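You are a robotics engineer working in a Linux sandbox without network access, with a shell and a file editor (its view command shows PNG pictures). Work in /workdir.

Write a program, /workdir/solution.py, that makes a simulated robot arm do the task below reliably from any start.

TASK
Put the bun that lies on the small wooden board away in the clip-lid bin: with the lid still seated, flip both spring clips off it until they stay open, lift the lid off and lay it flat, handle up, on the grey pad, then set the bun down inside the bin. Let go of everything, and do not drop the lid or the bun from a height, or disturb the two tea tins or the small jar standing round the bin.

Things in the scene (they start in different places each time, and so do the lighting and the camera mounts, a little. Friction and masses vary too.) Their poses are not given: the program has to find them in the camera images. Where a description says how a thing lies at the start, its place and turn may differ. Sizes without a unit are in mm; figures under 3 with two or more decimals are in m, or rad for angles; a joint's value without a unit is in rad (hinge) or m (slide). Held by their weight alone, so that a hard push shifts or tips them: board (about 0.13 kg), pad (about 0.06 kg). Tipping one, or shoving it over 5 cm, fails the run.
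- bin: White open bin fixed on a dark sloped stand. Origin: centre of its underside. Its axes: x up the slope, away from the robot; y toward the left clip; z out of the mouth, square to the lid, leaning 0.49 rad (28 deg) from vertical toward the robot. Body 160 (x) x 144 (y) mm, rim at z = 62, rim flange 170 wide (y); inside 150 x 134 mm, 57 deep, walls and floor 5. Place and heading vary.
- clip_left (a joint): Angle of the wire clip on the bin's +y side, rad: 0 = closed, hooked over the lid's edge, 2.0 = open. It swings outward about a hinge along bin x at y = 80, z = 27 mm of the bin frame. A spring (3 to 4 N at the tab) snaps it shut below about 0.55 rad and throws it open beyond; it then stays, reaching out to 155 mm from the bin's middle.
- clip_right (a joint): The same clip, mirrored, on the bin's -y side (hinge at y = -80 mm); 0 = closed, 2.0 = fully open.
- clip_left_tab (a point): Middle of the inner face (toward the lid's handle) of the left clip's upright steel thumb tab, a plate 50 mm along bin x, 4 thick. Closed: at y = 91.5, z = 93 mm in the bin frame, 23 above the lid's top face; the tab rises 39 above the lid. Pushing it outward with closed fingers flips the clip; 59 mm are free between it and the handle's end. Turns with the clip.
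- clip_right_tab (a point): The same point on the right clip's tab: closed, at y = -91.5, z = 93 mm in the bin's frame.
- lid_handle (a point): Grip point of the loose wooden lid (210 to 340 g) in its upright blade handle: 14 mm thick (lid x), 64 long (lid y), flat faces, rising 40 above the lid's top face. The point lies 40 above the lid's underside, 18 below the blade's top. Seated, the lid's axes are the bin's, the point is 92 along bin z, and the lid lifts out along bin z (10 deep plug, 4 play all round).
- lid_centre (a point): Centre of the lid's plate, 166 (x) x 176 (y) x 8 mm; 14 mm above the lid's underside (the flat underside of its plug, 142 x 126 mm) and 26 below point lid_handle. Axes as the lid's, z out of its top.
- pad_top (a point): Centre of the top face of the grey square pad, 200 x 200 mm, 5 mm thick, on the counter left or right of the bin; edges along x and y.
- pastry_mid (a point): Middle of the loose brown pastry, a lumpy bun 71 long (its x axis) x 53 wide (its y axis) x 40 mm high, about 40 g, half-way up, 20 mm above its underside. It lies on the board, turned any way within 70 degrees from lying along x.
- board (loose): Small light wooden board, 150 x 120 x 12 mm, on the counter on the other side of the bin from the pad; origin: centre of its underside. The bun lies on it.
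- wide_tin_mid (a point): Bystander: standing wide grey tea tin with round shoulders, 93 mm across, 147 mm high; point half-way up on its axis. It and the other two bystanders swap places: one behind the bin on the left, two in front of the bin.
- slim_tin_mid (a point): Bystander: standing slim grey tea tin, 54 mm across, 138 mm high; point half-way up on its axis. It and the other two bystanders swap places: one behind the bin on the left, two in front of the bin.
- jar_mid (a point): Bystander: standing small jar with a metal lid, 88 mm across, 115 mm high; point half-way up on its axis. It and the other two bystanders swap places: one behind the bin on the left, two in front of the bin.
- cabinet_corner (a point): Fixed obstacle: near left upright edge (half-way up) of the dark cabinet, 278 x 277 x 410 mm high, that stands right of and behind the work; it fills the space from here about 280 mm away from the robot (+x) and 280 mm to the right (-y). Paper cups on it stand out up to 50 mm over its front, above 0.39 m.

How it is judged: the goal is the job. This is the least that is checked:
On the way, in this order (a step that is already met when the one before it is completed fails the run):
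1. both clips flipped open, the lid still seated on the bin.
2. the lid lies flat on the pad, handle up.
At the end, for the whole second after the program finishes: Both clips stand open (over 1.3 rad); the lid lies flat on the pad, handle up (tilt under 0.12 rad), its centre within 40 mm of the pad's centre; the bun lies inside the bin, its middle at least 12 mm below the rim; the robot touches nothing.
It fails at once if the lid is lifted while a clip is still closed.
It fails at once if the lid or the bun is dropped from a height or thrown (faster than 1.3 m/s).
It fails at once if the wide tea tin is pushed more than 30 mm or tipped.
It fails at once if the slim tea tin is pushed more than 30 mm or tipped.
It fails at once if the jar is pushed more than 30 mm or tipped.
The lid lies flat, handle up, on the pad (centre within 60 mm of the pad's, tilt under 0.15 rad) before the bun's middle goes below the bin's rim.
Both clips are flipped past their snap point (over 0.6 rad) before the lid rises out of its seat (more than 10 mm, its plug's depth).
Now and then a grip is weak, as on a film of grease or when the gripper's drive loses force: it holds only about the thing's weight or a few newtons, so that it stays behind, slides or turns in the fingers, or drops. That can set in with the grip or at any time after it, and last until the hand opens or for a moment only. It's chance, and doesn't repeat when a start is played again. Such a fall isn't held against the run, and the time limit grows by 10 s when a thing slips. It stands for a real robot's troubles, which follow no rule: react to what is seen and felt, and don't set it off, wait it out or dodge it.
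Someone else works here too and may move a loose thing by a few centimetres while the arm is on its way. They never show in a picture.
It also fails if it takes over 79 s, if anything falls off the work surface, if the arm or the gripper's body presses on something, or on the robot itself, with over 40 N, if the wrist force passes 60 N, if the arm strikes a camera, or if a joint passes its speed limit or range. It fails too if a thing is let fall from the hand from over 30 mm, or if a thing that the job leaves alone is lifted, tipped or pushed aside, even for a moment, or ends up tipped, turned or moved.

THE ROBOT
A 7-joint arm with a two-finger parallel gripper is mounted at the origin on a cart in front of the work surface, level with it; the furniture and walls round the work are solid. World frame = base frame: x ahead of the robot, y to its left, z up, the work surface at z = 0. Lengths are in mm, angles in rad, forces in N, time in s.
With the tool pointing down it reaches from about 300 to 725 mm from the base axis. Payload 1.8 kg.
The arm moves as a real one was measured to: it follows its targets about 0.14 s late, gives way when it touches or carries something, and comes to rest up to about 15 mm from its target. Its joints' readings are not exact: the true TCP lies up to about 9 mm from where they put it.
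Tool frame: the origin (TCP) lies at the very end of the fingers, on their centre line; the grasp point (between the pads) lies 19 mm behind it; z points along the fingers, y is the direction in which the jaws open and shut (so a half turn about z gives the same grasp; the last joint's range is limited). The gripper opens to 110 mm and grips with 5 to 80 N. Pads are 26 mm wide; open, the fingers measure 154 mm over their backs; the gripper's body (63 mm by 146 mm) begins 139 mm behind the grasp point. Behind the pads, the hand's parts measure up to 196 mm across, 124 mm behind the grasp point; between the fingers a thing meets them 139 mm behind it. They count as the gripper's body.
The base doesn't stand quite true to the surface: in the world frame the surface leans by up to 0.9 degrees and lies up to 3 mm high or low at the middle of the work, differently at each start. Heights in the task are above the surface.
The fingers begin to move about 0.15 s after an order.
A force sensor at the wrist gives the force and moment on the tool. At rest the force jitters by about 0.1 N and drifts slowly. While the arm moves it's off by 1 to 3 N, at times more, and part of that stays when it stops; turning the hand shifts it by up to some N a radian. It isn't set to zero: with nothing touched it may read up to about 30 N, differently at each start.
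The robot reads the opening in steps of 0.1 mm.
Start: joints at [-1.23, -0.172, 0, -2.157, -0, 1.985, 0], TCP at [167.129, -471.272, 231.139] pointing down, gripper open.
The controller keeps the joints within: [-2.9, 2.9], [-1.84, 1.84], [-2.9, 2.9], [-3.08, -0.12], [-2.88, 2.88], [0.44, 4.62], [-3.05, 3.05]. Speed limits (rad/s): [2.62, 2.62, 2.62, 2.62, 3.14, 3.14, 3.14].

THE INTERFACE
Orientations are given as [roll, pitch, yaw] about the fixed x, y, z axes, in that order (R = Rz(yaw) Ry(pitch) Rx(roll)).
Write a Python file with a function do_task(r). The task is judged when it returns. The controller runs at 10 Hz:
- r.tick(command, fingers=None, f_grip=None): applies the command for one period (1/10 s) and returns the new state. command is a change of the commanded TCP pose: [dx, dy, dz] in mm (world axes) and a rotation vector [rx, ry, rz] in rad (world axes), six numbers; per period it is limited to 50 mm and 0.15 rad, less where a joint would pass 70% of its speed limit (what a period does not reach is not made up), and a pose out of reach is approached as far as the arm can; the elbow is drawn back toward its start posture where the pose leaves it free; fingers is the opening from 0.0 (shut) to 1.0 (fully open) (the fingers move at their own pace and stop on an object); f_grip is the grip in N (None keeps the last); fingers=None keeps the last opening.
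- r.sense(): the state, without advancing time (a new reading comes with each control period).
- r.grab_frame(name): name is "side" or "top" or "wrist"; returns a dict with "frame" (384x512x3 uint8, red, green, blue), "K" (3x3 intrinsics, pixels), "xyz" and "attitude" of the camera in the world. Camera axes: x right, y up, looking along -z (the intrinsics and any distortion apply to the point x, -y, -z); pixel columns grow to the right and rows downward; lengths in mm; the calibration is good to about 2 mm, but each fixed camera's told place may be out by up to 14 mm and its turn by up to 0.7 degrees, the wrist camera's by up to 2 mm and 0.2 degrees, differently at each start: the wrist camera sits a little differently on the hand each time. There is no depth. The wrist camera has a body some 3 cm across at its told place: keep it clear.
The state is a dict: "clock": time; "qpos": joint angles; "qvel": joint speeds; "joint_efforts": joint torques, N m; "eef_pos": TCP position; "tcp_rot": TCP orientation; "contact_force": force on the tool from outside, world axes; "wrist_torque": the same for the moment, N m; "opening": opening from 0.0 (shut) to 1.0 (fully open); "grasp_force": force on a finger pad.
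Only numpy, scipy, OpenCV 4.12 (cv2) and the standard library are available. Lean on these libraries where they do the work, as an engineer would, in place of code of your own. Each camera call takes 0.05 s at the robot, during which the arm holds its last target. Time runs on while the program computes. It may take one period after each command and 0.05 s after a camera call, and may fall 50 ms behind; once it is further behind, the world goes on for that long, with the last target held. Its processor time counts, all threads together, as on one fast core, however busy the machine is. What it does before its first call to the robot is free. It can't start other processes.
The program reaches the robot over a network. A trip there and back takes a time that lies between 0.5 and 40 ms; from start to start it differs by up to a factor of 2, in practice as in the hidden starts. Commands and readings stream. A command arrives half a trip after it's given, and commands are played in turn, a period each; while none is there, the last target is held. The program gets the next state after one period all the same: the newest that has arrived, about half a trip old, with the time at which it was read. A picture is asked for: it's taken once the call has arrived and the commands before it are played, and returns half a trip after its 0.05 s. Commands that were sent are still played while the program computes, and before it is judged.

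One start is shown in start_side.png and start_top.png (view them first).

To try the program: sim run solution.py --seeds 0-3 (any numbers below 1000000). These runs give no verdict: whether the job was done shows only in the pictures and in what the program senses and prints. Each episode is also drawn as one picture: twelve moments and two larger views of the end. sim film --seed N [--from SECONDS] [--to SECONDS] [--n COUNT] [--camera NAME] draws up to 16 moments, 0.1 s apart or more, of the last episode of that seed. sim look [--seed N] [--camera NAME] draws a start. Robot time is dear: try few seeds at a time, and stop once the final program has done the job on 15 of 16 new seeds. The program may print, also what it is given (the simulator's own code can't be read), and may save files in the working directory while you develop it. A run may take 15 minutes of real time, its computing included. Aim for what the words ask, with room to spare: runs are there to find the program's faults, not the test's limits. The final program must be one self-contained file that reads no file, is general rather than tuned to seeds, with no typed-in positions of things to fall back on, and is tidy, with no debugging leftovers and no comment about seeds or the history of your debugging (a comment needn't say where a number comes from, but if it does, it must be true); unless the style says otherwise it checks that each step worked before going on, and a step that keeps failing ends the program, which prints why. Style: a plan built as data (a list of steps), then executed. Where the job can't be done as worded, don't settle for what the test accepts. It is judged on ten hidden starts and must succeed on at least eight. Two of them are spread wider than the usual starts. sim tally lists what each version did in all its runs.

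View /workdir/start_side.png

View /workdir/start_top.png

```bash
cd /workdir; ls -la; sim --help; sim run --help; sim film --help; sim look --help; nproc; python3 -V; python3 -c "import matplotlib; print(1)"
```

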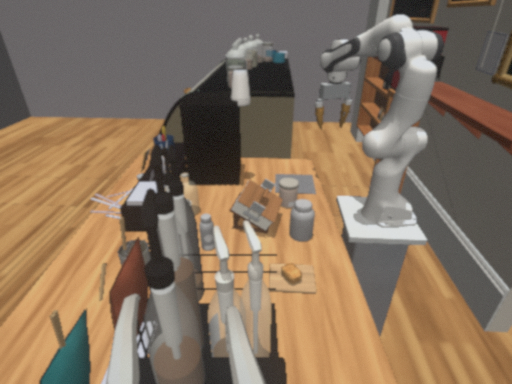

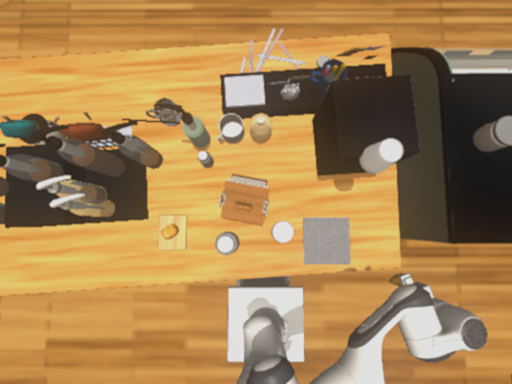

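```text
total 548
drwxr-xr-x  3 agent agent   4096 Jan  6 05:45 .
drwxr-xr-x 23 root  root    4096 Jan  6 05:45 ..
drwxr-xr-x  2 agent agent   4096 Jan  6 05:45 pics
-rw-r--r--  1 agent agent 291581 Jan  1  1970 start_side.png
-rw-r--r--  1 agent agent 253613 Jan  1  1970 start_top.png
usage: sim [-h] {run,look,film,tally} ...

positional arguments:
  {run,look,film,tally}

options:
  -h, --help            show this help message and exit
usage: sim run [-h] [--seeds SEEDS] [--film] program

positional arguments:
  program

options:
  -h, --help     show this help message and exit
  --seeds SEEDS
  --film
usage: sim film [-h] [--seed SEED] [--from START] [--to STOP] [--n N]
                [--camera CAMERA]

options:
  -h, --help       show this help message and exit
  --seed SEED
  --from START
  --to STOP
  --n N
  --camera CAMERA
usage: sim look [-h] [--seed SEED] [--camera CAMERA]

options:
  -h, --help       show this help message and exit
  --seed SEED
  --camera CAMERA
4
Python 3.13.15
Traceback (most recent call last):
  File "<string>", line 1, in <module>
    import matplotlib; print(1)
    ^^^^^^^^^^^^^^^^^
ModuleNotFoundError: No module named 'matplotlib'
```

```bash
cd /workdir; mkdir -p d; cat > probe.py <<'E'
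import numpy as np, cv2, pickle, time, os
def do_task(r):
    s=r.sense(); print(s)
    out={}
    for n in ['side','top','wrist']:
        f=r.grab_frame(n); out[n]=f
        print(n,{k:v for k,v in f.items() if k!='frame'})
    out['s']=s
    pickle.dump(out,open('/workdir/d/p%d.pkl'%time.time_ns(),'wb'))
    print(dir(r))
E
sim run probe.py --seeds 0; ls d pics; for s in 1 2 3 4 5 6; do sim look --seed $s --camera top; done; ls pics
```

```text
seed 0: ran (1.54 s)
  peaks (forces smoothed over 0.04 s; joint_speed as a share of its limit): {'wrist_N': 0.06, 'joint_speed': 0.0}
  printed:
    {'clock': 0.0, 'qpos': array([-1.23000436e+00, -1.72461680e-01,  2.23979291e-05, -2.15724267e+00,
           -2.99622915e-07,  1.98513603e+00,  8.22546733e-06]), 'qvel': array([-3.91701785e-03, -1.29362956e-03, -2.74749653e-03,  8.86351529e-06,
            1.95196298e-03,  5.51284166e-03,  1.16600615e-03]), 'joint_efforts': array([-7.06078828e-02, -2.67111636e+01, -2.28562297e-01,  2.51408269e+01,
            7.22976573e-01,  2.65764560e+00, -2.19204364e-02]), 'eef_pos': array([ 167.09996623, -471.16604952,  231.26393564]), 'tcp_rot': array([ 3.14158854e+00, -3.55041273e-04, -1.22999039e+00]), 'contact_force': array([ 2.40748389,  4.57538373, -7.66046312]), 'wrist_torque': array([ 0.14721198, -0.01078453,  0.03846229]), 'grasp_force': 0.0, 'opening': 1.0004343891402716}
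    side {'K': array([[313.77352672,   0.        , 253.64079338],
           [  0.        , 313.77352672, 189.52042317],
           [  0.        ,   0.        ,   1.        ]]), 'xyz': array([ 456.32295032, 1170.1684447 ,  776.52581965]), 'attitude': array([ 1.06407811,  0.0065712 , -3.07763184])}
    top {'K': array([[333.41580493,   0.        , 257.19243983],
           [  0.        , 333.41580493, 186.99226087],
           [  0.        ,   0.        ,   1.        ]]), 'xyz': array([ 429.00911928,   27.56554773, 1450.49470474]), 'attitude': array([ 0.09793471,  0.00717558, -1.57381966])}
    wrist {'K': array([[361.79725414,   0.        , 253.2269901 ],
           [  0.        , 361.79725414, 186.73821679],
           [  0.        ,   0.        ,   1.        ]]), 'xyz': array([ 212.67729977, -529.95204508,  453.18801723]), 'attitude': array([-2.11058397e-01,  2.56507892e-04, -2.80134711e+00])}
    ['MotionError', '__class__', '__delattr__', '__dict__', '__dir__', '__doc__', '__eq__', '__format__', '__ge__', '__getattribute__', '__getstate__', '__gt__', '__hash__', '__init__', '__init_subclass__', '__le__', '__lt__', '__module__', '__ne__', '__new__', '__reduce__', '__reduce_ex__', '__repr__', '__setattr__', '__sizeof__', '__str__', '__subclasshook__', '__weakref__', 'grab_frame', 'sense', 'tick']
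1 run
d:
p1799214373035804152.pkl

pics:
picture: /workdir/pics/look_1.png
picture: /workdir/pics/look_2.png
picture: /workdir/pics/look_3.png
picture: /workdir/pics/look_4.png
picture: /workdir/pics/look_5.png
picture: /workdir/pics/look_6.png
look_1.png
look_2.png
look_3.png
look_4.png
look_5.png
look_6.png
```

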